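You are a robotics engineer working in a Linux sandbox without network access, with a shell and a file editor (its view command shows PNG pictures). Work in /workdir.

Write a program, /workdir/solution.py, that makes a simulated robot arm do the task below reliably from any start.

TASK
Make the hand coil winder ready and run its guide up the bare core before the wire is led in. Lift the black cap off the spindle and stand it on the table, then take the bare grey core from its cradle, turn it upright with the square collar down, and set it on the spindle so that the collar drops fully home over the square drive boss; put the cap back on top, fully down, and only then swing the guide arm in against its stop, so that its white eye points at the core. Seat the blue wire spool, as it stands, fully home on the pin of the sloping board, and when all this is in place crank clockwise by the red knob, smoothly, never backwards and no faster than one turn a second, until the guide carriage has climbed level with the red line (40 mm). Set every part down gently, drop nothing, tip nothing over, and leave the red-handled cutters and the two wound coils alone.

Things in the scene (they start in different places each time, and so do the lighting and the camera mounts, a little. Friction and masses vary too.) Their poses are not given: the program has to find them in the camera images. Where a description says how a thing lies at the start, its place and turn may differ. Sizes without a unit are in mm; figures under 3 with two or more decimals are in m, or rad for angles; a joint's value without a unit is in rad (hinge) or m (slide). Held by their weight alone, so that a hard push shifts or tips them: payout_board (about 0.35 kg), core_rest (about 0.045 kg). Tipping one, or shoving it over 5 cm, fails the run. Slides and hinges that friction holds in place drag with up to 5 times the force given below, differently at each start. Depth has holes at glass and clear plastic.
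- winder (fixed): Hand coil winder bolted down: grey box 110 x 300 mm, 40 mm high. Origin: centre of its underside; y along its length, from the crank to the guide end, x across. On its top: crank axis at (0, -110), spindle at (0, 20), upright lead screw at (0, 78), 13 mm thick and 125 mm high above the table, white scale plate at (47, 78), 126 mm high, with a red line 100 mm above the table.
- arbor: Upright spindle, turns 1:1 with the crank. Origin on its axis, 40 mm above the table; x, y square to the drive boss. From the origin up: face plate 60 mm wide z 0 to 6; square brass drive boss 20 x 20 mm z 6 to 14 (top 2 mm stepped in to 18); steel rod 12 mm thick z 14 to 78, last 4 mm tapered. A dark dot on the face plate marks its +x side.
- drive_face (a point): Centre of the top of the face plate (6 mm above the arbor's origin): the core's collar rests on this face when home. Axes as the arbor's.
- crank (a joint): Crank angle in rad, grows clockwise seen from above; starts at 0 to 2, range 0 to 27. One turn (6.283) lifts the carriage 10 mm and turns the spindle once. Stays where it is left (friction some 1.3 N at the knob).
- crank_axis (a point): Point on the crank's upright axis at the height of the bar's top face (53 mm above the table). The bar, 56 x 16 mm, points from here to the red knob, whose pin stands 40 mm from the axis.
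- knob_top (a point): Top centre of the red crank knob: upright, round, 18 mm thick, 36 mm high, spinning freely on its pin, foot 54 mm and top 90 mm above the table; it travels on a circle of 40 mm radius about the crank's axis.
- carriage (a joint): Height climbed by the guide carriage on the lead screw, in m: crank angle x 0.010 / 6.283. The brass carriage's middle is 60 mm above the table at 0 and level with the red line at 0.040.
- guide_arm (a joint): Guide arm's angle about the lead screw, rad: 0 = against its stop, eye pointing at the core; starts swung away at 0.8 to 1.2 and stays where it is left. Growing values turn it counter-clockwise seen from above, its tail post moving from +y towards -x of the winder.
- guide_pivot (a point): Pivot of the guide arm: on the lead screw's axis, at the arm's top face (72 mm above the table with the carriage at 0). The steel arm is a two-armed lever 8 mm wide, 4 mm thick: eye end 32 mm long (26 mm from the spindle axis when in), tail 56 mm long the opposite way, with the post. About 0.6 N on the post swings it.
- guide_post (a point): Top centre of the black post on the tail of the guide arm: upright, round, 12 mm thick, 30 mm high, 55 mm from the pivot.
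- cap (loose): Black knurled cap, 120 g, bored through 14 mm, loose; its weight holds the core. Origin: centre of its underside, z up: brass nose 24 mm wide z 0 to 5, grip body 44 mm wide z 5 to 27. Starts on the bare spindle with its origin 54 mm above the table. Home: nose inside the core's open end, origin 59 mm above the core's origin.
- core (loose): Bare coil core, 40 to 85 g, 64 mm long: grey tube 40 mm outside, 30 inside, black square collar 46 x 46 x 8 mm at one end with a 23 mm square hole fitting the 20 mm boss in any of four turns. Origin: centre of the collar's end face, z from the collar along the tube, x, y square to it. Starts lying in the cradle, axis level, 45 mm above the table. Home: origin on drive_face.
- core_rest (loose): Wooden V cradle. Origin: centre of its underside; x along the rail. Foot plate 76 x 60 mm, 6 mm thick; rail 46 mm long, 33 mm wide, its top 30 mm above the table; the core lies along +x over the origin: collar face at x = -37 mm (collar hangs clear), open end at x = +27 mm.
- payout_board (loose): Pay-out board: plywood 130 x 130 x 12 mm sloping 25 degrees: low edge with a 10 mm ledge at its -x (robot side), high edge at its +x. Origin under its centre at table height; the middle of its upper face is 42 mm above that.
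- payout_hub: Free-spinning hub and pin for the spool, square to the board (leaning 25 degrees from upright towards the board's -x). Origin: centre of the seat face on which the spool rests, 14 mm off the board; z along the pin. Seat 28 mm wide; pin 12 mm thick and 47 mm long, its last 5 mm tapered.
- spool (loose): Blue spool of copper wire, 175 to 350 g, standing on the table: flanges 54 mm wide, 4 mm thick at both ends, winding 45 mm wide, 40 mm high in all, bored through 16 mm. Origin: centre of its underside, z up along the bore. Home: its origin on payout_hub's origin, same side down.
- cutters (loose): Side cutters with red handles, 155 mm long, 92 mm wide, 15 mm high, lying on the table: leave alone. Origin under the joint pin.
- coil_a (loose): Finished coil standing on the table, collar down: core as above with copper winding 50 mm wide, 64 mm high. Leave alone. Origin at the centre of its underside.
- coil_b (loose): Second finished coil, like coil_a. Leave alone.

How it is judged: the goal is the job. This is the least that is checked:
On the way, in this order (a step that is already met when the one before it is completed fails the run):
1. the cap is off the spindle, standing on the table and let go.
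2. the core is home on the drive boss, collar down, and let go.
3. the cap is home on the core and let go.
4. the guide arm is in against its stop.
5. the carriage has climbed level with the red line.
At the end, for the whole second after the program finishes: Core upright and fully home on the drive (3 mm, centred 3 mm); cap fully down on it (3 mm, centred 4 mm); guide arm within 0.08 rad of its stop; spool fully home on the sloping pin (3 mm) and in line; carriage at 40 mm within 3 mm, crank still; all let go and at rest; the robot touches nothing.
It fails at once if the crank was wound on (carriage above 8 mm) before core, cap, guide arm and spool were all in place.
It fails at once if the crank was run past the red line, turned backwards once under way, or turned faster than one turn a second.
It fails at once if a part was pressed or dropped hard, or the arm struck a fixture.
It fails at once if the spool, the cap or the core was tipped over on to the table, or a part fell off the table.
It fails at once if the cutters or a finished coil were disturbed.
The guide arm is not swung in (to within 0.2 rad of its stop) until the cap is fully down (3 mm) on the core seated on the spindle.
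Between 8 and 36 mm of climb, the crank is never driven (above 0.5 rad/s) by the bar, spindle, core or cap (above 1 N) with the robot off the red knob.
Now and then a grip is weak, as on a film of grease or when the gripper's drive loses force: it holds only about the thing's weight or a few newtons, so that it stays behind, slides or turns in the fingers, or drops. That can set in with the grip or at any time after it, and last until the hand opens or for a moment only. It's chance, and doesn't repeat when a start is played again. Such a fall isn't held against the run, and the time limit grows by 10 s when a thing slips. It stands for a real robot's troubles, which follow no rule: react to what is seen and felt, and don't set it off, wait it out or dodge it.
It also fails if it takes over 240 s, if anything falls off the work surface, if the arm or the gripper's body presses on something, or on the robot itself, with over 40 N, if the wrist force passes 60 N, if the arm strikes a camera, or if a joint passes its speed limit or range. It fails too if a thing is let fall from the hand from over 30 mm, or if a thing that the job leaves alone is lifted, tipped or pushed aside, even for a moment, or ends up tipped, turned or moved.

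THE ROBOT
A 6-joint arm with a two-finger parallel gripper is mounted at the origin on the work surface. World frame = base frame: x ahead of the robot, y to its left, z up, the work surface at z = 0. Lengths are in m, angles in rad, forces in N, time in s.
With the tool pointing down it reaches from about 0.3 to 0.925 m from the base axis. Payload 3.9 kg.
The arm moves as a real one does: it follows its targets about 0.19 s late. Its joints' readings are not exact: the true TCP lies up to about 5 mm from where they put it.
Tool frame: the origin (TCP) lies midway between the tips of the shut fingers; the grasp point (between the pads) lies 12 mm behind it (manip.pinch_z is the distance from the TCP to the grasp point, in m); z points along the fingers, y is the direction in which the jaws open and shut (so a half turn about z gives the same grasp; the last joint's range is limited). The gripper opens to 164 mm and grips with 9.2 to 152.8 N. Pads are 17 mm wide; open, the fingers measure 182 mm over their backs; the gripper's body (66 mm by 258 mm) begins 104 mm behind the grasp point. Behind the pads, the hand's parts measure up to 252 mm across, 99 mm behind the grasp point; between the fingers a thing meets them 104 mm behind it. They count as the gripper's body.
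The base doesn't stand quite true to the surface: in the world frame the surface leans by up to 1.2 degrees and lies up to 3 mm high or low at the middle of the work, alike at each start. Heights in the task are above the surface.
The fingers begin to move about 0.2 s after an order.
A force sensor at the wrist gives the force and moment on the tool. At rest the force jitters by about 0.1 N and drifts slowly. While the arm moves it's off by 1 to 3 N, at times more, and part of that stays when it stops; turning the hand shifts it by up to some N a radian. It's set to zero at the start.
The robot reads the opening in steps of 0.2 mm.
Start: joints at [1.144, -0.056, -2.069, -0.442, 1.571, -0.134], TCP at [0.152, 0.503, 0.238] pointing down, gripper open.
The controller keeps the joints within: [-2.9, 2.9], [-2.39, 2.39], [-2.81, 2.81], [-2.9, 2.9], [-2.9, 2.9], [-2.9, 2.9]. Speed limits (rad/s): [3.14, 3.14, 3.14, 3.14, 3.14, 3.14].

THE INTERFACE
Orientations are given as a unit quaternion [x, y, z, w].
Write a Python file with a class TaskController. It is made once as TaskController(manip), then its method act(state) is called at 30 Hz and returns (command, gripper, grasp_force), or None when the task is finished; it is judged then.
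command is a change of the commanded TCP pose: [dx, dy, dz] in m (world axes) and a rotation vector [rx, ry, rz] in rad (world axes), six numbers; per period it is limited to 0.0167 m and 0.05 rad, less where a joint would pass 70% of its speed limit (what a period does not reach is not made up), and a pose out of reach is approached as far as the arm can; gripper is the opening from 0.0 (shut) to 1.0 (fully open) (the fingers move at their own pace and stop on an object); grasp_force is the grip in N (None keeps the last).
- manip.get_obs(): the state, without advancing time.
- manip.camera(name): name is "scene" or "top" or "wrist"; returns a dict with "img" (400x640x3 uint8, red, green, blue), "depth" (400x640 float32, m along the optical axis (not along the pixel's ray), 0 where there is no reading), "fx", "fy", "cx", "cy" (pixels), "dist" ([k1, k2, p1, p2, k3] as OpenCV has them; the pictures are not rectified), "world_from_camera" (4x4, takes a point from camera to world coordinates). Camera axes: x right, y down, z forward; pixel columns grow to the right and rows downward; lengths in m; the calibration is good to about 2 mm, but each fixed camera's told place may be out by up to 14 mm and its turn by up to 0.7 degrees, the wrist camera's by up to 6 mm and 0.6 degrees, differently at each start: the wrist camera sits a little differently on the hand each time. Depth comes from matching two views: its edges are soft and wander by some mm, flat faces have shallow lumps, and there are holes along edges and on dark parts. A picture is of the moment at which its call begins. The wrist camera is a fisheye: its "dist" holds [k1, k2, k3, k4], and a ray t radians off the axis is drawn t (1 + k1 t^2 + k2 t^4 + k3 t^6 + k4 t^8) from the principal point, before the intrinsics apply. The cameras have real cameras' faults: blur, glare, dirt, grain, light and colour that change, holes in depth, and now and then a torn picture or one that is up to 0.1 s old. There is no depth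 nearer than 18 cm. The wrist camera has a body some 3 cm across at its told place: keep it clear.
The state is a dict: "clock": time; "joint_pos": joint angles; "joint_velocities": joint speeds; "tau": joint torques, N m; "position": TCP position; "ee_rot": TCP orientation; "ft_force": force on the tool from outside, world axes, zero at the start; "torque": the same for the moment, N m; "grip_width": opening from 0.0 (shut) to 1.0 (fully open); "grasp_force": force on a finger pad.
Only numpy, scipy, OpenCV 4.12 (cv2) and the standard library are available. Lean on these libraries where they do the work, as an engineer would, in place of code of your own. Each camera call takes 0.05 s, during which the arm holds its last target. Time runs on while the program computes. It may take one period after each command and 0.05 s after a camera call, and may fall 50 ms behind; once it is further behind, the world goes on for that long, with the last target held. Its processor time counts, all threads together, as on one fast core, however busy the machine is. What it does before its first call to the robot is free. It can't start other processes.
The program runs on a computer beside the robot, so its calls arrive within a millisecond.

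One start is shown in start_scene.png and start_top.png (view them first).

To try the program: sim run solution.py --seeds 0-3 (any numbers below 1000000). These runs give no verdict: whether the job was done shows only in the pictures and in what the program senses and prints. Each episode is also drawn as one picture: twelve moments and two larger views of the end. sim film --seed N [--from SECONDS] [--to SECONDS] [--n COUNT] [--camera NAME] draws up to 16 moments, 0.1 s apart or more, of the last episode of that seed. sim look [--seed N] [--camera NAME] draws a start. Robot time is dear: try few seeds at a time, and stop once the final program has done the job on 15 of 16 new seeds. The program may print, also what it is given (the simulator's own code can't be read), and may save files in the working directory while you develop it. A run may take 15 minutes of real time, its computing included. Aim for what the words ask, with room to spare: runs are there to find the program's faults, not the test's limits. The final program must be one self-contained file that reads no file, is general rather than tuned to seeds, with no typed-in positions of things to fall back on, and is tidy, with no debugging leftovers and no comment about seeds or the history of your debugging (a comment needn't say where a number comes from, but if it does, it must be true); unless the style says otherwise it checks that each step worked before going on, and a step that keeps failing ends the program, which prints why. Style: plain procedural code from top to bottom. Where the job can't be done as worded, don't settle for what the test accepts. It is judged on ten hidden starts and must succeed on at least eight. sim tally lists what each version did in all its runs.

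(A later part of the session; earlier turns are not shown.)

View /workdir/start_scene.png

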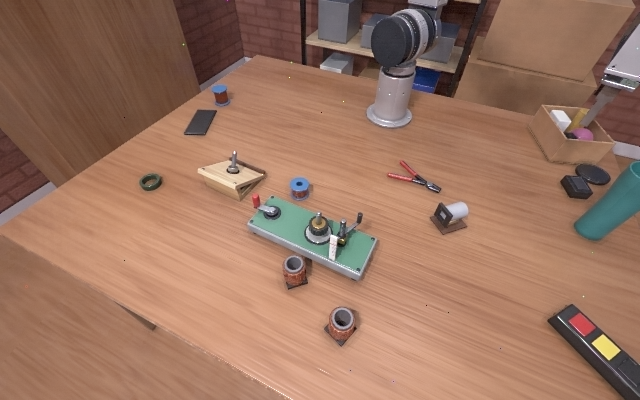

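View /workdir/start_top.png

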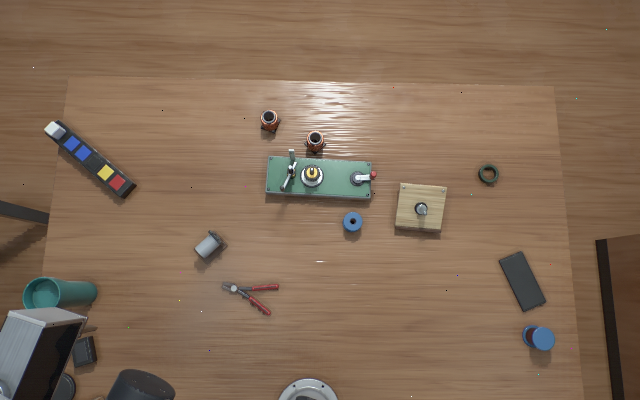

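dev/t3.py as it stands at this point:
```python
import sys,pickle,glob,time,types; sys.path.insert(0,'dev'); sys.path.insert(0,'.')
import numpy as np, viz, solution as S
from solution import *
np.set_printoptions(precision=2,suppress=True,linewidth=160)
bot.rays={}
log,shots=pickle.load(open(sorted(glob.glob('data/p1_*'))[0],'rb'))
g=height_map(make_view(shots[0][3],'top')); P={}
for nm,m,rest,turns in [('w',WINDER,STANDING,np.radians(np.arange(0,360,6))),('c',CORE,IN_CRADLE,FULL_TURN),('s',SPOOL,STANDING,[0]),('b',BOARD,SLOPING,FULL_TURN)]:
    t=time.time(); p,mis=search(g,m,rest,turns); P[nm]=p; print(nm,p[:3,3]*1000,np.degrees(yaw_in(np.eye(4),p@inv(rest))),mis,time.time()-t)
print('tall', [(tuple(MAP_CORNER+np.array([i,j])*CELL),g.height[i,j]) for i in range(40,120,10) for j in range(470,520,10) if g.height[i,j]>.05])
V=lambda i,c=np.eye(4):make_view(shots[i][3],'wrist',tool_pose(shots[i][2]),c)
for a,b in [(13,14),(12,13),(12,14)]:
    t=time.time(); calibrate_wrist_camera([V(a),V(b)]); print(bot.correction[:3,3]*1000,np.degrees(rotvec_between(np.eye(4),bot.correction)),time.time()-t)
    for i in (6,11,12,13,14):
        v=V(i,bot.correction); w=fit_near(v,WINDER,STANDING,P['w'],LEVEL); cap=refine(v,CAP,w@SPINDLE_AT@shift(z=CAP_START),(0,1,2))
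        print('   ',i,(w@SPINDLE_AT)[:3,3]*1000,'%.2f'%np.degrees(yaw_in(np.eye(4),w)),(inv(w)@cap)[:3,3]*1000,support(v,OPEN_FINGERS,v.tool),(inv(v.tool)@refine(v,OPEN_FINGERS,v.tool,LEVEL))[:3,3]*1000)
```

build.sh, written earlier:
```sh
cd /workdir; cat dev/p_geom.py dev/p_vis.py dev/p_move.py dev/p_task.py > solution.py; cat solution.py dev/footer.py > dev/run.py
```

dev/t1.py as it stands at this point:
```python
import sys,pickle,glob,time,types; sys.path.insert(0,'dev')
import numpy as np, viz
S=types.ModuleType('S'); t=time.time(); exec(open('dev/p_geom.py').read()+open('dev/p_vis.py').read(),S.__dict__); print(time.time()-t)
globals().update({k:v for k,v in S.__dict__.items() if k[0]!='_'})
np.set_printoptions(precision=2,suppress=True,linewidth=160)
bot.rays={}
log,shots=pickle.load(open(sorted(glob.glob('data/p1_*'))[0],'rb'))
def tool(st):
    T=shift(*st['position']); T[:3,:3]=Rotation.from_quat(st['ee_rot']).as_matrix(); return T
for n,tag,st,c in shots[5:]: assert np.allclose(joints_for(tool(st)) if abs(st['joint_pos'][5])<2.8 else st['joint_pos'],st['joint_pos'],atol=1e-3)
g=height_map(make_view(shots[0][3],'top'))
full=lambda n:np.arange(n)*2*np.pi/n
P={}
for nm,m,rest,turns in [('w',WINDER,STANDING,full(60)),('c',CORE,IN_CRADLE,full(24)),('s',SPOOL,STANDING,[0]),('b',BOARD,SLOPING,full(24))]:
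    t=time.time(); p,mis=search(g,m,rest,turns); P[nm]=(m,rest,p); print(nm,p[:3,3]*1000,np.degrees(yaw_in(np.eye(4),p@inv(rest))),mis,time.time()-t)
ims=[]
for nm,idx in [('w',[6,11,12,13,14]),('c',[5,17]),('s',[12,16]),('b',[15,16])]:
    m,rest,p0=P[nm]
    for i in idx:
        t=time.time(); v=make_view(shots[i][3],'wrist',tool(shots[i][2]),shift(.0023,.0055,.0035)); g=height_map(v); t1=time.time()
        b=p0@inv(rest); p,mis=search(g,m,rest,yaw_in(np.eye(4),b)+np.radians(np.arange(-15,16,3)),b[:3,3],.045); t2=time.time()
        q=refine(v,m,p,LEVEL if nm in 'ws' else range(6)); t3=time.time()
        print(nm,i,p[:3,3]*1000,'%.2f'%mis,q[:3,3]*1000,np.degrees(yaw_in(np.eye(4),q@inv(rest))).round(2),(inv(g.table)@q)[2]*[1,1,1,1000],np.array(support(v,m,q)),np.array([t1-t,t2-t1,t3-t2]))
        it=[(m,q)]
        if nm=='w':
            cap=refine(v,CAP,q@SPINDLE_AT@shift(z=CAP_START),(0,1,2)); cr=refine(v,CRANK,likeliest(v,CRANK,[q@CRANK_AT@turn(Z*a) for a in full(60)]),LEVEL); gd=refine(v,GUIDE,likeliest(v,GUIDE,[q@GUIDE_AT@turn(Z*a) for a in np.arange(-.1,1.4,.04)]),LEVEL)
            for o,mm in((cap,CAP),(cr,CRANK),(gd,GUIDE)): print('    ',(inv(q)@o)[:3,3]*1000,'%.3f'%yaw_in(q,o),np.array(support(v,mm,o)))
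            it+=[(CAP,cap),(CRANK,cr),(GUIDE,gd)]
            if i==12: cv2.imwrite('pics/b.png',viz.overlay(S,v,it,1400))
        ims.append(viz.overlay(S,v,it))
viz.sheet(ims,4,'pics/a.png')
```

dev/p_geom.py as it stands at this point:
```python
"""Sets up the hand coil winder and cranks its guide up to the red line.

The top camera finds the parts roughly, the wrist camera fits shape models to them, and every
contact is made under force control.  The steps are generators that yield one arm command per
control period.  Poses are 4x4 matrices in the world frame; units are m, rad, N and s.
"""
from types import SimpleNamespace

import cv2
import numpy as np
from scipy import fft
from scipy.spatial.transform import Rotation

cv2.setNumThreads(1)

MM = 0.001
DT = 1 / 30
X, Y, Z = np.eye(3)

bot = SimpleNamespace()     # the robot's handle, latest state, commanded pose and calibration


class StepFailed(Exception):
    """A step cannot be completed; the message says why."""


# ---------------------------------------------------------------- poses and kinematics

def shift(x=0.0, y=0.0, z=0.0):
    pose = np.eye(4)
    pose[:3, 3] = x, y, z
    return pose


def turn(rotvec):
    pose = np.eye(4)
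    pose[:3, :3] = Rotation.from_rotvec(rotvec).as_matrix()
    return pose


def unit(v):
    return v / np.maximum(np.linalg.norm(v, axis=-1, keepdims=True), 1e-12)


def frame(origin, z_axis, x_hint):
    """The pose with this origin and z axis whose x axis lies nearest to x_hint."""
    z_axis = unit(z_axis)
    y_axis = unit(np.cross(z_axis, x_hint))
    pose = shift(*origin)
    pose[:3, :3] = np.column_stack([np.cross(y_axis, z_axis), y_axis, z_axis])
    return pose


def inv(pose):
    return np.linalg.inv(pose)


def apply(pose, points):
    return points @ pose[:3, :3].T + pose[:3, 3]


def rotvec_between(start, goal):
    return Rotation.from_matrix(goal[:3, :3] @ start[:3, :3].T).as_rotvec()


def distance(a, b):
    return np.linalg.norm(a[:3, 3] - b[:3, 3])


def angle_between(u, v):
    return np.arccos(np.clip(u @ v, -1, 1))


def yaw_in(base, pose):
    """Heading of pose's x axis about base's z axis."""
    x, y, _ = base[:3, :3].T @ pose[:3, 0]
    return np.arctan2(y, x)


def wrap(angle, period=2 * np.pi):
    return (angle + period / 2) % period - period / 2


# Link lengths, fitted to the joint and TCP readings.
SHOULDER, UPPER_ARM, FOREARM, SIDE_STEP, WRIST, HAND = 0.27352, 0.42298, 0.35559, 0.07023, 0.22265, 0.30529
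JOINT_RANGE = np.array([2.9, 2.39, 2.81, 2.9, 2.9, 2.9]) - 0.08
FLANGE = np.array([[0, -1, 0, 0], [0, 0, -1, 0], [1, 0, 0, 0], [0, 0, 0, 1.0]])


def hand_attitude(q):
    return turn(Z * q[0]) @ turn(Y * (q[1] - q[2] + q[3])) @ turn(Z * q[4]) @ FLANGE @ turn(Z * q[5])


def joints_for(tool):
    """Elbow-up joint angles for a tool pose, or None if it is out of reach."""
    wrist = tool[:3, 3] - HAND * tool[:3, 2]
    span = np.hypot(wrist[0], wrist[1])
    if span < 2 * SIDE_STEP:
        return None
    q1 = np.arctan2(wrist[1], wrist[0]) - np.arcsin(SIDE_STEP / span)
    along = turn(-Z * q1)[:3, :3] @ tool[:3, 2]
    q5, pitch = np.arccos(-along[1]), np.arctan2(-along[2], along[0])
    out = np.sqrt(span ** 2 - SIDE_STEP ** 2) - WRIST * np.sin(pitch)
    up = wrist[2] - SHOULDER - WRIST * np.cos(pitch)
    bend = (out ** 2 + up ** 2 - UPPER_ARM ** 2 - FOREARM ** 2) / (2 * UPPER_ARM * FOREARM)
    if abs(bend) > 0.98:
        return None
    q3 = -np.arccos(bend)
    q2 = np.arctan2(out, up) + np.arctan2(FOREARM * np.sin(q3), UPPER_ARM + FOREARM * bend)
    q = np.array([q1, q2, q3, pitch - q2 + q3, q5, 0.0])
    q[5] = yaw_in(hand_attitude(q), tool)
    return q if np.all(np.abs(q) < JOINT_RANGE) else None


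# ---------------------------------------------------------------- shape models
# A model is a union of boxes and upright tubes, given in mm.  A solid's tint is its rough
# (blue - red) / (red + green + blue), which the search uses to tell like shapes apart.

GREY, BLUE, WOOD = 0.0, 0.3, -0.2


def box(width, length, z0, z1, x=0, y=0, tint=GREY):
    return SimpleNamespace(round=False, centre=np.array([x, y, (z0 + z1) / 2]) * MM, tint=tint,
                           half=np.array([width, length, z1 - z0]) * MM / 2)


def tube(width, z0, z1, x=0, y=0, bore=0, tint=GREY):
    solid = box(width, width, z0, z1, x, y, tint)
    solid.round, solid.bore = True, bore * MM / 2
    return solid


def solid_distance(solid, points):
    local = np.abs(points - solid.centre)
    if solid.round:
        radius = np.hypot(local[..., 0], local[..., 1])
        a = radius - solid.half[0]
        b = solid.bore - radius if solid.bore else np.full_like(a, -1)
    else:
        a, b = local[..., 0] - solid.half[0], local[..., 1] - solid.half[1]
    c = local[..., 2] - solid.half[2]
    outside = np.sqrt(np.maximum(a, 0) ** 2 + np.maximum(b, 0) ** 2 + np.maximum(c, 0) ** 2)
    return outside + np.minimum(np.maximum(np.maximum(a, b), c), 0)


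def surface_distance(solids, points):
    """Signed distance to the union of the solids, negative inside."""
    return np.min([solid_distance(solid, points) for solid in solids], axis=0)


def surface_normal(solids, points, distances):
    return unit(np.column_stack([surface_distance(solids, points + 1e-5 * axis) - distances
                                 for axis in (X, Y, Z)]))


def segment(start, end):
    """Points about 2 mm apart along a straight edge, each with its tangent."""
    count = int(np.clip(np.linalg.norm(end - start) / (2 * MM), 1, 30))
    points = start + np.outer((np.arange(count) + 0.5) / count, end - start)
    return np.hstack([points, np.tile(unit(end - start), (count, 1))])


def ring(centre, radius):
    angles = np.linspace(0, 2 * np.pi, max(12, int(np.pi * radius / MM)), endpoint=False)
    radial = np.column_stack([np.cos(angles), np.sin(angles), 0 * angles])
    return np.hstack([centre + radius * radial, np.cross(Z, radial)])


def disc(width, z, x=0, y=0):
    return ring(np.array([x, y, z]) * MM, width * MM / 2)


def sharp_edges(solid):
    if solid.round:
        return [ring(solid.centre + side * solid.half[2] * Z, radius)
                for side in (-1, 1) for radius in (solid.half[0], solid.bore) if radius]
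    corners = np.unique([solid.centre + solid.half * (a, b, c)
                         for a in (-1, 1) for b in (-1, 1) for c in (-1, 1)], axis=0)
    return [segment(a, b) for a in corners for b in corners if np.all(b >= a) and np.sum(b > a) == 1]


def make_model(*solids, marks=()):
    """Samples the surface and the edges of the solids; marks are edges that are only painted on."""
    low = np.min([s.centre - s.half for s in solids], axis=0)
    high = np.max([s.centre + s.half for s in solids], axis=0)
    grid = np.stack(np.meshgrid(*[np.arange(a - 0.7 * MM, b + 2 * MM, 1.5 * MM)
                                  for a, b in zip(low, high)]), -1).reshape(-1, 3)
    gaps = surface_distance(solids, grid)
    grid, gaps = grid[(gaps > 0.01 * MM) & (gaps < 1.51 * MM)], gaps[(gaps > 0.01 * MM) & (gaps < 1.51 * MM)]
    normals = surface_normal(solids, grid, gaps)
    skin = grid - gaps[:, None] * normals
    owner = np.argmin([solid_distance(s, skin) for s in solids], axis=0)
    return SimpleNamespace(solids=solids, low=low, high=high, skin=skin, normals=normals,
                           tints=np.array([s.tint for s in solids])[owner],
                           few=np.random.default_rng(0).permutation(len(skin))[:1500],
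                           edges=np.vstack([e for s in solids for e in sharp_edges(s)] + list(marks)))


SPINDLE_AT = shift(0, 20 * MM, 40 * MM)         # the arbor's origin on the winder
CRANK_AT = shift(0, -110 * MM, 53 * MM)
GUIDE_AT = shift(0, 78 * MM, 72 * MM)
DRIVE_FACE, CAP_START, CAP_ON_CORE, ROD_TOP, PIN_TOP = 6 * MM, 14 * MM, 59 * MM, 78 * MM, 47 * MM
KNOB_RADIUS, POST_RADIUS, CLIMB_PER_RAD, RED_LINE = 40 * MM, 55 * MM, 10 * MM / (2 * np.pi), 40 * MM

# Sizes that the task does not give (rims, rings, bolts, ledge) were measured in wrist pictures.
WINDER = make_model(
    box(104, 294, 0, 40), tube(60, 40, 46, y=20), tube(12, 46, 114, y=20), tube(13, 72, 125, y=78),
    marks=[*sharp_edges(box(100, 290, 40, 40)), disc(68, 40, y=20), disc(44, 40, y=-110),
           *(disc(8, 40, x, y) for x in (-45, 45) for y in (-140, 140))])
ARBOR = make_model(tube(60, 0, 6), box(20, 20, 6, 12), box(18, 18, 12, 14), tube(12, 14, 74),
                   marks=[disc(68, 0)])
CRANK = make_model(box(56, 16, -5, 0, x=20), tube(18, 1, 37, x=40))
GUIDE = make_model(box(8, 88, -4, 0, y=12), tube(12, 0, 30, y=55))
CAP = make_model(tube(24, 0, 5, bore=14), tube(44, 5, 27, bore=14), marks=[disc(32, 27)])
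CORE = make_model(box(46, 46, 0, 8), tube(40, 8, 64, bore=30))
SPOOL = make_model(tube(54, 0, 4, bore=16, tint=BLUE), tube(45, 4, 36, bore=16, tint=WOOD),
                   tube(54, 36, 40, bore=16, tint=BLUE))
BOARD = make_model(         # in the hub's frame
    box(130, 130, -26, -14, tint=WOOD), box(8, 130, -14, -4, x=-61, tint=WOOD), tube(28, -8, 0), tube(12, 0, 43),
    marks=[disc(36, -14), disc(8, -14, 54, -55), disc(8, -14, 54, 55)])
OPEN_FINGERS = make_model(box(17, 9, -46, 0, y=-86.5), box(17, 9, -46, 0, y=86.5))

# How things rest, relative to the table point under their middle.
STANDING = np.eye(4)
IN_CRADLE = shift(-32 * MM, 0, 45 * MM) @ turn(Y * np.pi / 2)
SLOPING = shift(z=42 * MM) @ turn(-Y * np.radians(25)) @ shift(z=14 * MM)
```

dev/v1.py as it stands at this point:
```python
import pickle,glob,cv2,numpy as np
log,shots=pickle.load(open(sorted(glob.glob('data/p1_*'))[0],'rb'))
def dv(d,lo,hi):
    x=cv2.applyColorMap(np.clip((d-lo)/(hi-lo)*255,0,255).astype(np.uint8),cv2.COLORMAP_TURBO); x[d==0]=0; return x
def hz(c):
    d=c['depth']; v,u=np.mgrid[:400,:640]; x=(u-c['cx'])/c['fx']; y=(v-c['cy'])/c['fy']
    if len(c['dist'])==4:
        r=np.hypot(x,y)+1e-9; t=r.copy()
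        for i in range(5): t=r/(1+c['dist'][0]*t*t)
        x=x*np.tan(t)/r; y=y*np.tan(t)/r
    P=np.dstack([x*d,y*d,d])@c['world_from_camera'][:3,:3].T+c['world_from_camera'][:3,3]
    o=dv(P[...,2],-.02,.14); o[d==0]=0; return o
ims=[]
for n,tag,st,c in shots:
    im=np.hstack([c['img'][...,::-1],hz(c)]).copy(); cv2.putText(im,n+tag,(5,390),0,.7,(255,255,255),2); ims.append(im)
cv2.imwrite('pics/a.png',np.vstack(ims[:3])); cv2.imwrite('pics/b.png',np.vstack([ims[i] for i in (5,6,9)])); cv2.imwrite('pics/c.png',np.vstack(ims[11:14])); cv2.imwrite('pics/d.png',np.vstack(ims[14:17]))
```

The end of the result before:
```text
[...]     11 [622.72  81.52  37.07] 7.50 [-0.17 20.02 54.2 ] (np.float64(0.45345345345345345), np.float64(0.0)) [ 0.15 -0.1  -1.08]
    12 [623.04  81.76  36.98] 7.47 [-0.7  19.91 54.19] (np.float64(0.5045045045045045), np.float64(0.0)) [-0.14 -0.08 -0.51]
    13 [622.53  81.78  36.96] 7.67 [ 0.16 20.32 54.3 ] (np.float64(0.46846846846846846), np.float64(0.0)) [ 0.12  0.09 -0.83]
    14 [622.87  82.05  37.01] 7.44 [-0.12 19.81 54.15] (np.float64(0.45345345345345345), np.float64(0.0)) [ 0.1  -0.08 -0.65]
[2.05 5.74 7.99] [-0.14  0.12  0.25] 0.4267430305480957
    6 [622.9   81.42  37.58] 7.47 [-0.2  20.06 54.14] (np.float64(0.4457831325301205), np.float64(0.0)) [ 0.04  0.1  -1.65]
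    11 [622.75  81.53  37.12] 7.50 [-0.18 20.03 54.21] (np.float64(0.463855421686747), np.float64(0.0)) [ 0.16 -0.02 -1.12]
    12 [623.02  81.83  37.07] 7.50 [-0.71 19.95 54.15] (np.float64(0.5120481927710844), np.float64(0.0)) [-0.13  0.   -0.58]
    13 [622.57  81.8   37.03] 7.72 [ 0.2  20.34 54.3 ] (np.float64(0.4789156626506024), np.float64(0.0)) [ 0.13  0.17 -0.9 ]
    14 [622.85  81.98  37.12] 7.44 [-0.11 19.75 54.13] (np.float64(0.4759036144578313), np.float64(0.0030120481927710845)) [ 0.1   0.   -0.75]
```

```bash
cd /workdir; python3 - <<'EOF'
s=open('dev/p_geom.py').read()
s=s.replace("OPEN_FINGERS = make_model(box(17, 9, -46, 0, y=-86.5), box(17, 9, -46, 0, y=86.5))","OPEN_FINGERS = make_model(box(17, 9, -70, 0, y=-86.5), box(17, 9, -70, 0, y=86.5))")
open('dev/p_geom.py','w').write(s)
EOF
sh dev/build.sh; cat >> dev/t3.py <<'EOF'
ims=[]
for i in (5,6,12,13,14,15):
    v=V(i,bot.correction); T=v.tool
    ims.append(np.hstack([viz.ortho(S,v,T@shift(0,s*.082)@turn(Y*np.pi/2)@turn(X*np.pi/2),-10,30,-15,15,8,5) for s in(-1,1)]))
    out=[]
    for s in (-1,1):
        pts=np.array([[x*MM,s*.082,0] for x in range(-6,7)]); a=np.tile(Z,(13,1))
        o,c=edge_offsets(v,apply(T,pts),a@T[:3,:3].T,6*MM); out+=[np.median(o)*1000,c.mean()]
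    Q=apply(inv(T),v.points[v.firm]); Q=Q[(abs(Q[:,0])<.012)&(abs(abs(Q[:,1])-.086)<.007)&(Q[:,2]<.012)&(Q[:,2]>-.03)]
    print(i,np.array(out),np.percentile(Q[:,2],[90,97,99])*1000)
viz.sheet(ims,3,'pics/a.png')
EOF
python3 dev/t3.py
```

View /workdir/pics/a.png

```text
w [612.5   77.5   -5.13] 6.000411046717924 0.15354875 1.6839351654052734
c [436.14 334.69  41.  ] 120.00005171703634 0.17108087 0.5191195011138916
s [490.  -70.   -5.1] 0.0004036468844803807 0.12891498 0.0458216667175293
b [ 451.75 -287.62   49.21] 0.0004036468844803726 0.13845053 0.6602559089660645
tall [((np.float64(0.275), np.float64(0.6)), np.float32(0.19294702)), ((np.float64(0.275), np.float64(0.6250000000000001)), np.float32(0.17106295)), ((np.float64(0.3), np.float64(0.6)), np.float32(0.12943101)), ((np.float64(0.3), np.float64(0.6250000000000001)), np.float32(0.16630505))]
[1.94 5.66 3.85] [-0.13  0.11  0.26] 0.5891926288604736
    6 [622.78  81.34  41.63] 7.49 [-0.22 20.07 54.21] (np.float64(0.2695417789757412), np.float64(0.005390835579514825)) [-0.09 -0.   -0.04]
    11 [622.66  81.45  41.3 ] 7.51 [-0.2  20.05 54.14] (np.float64(0.31536388140161725), np.float64(0.0026954177897574125)) [ 0.02 -0.09  0.03]
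    12 [623.12  81.7   41.19] 7.51 [-0.65 19.93 54.17] (np.float64(0.3261455525606469), np.float64(0.0026954177897574125)) [-0.24 -0.08  0.18]
    13 [622.42  81.71  41.17] 7.71 [ 0.19 20.33 54.3 ] (np.float64(0.33153638814016173), np.float64(0.0026954177897574125)) [ 0.03  0.05 -0.04]
    14 [622.73  82.12  41.23] 7.48 [-0.08 19.8  54.15] (np.float64(0.3045822102425876), np.float64(0.008086253369272238)) [-0.03 -0.05  0.07]
[2.05 5.68 3.6 ] [-0.14  0.11  0.29] 0.30106449127197266
    6 [622.9   81.4   41.93] 7.47 [-0.19 20.04 54.17] (np.float64(0.27297297297297296), np.float64(0.008108108108108109)) [ 0.02  0.01 -0.27]
    11 [622.76  81.52  41.51] 7.47 [-0.19 20.03 54.21] (np.float64(0.3054054054054054), np.float64(0.002702702702702703)) [ 0.13 -0.08 -0.21]
    12 [623.04  81.77  41.48] 7.49 [-0.65 19.93 54.14] (np.float64(0.34324324324324323), np.float64(0.002702702702702703)) [-0.13 -0.06  0.03]
    13 [622.55  81.79  41.38] 7.67 [ 0.15 20.32 54.25] (np.float64(0.32432432432432434), np.float64(0.002702702702702703)) [ 0.14  0.06 -0.29]
    14 [622.86  82.03  41.48] 7.42 [-0.09 19.78 54.15] (np.float64(0.2918918918918919), np.float64(0.005405405405405406)) [ 0.07 -0.03 -0.27]
[2.08 5.73 3.62] [-0.14  0.12  0.26] 0.5140180587768555
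    6 [622.91  81.49  41.93] 7.47 [-0.2  20.06 54.16] (np.float64(0.2803234501347709), np.float64(0.005390835579514825)) [ 0.04  0.06 -0.22]
    11 [622.74  81.57  41.5 ] 7.52 [-0.17 20.03 54.2 ] (np.float64(0.30727762803234504), np.float64(0.0026954177897574125)) [ 0.16 -0.02 -0.25]
    12 [623.    81.82  41.43] 7.52 [-0.65 19.94 54.16] (np.float64(0.33153638814016173), np.float64(0.0)) [-0.1  -0.01  0.2 ]
    13 [622.58  81.83  41.41] 7.66 [ 0.16 20.32 54.3 ] (np.float64(0.3288409703504043), np.float64(0.0026954177897574125)) [ 0.16  0.12 -0.23]
    14 [622.89  81.97  41.47] 7.46 [-0.13 19.79 54.15] (np.float64(0.2857142857142857), np.float64(0.005390835579514825)) [ 0.1   0.02 -0.29]
5 [-0.    0.91 -0.6   0.94] [-6.26 -2.41 -1.5 ]
6 [ 0.2   1.   -0.6   0.93] [-6.57 -3.2  -2.33]
12 [ 0.2   0.27 -0.6   1.  ] [-5.81 -2.83 -1.84]
13 [ 0.6   1.   -0.4   0.87] [-5.25 -2.75 -1.5 ]
14 [ 0.2   1.   -0.2   0.36] [-4.86 -2.35 -1.44]
15 [-0.    0.54 -0.8   0.56] [-5.68 -2.62 -1.53]
```

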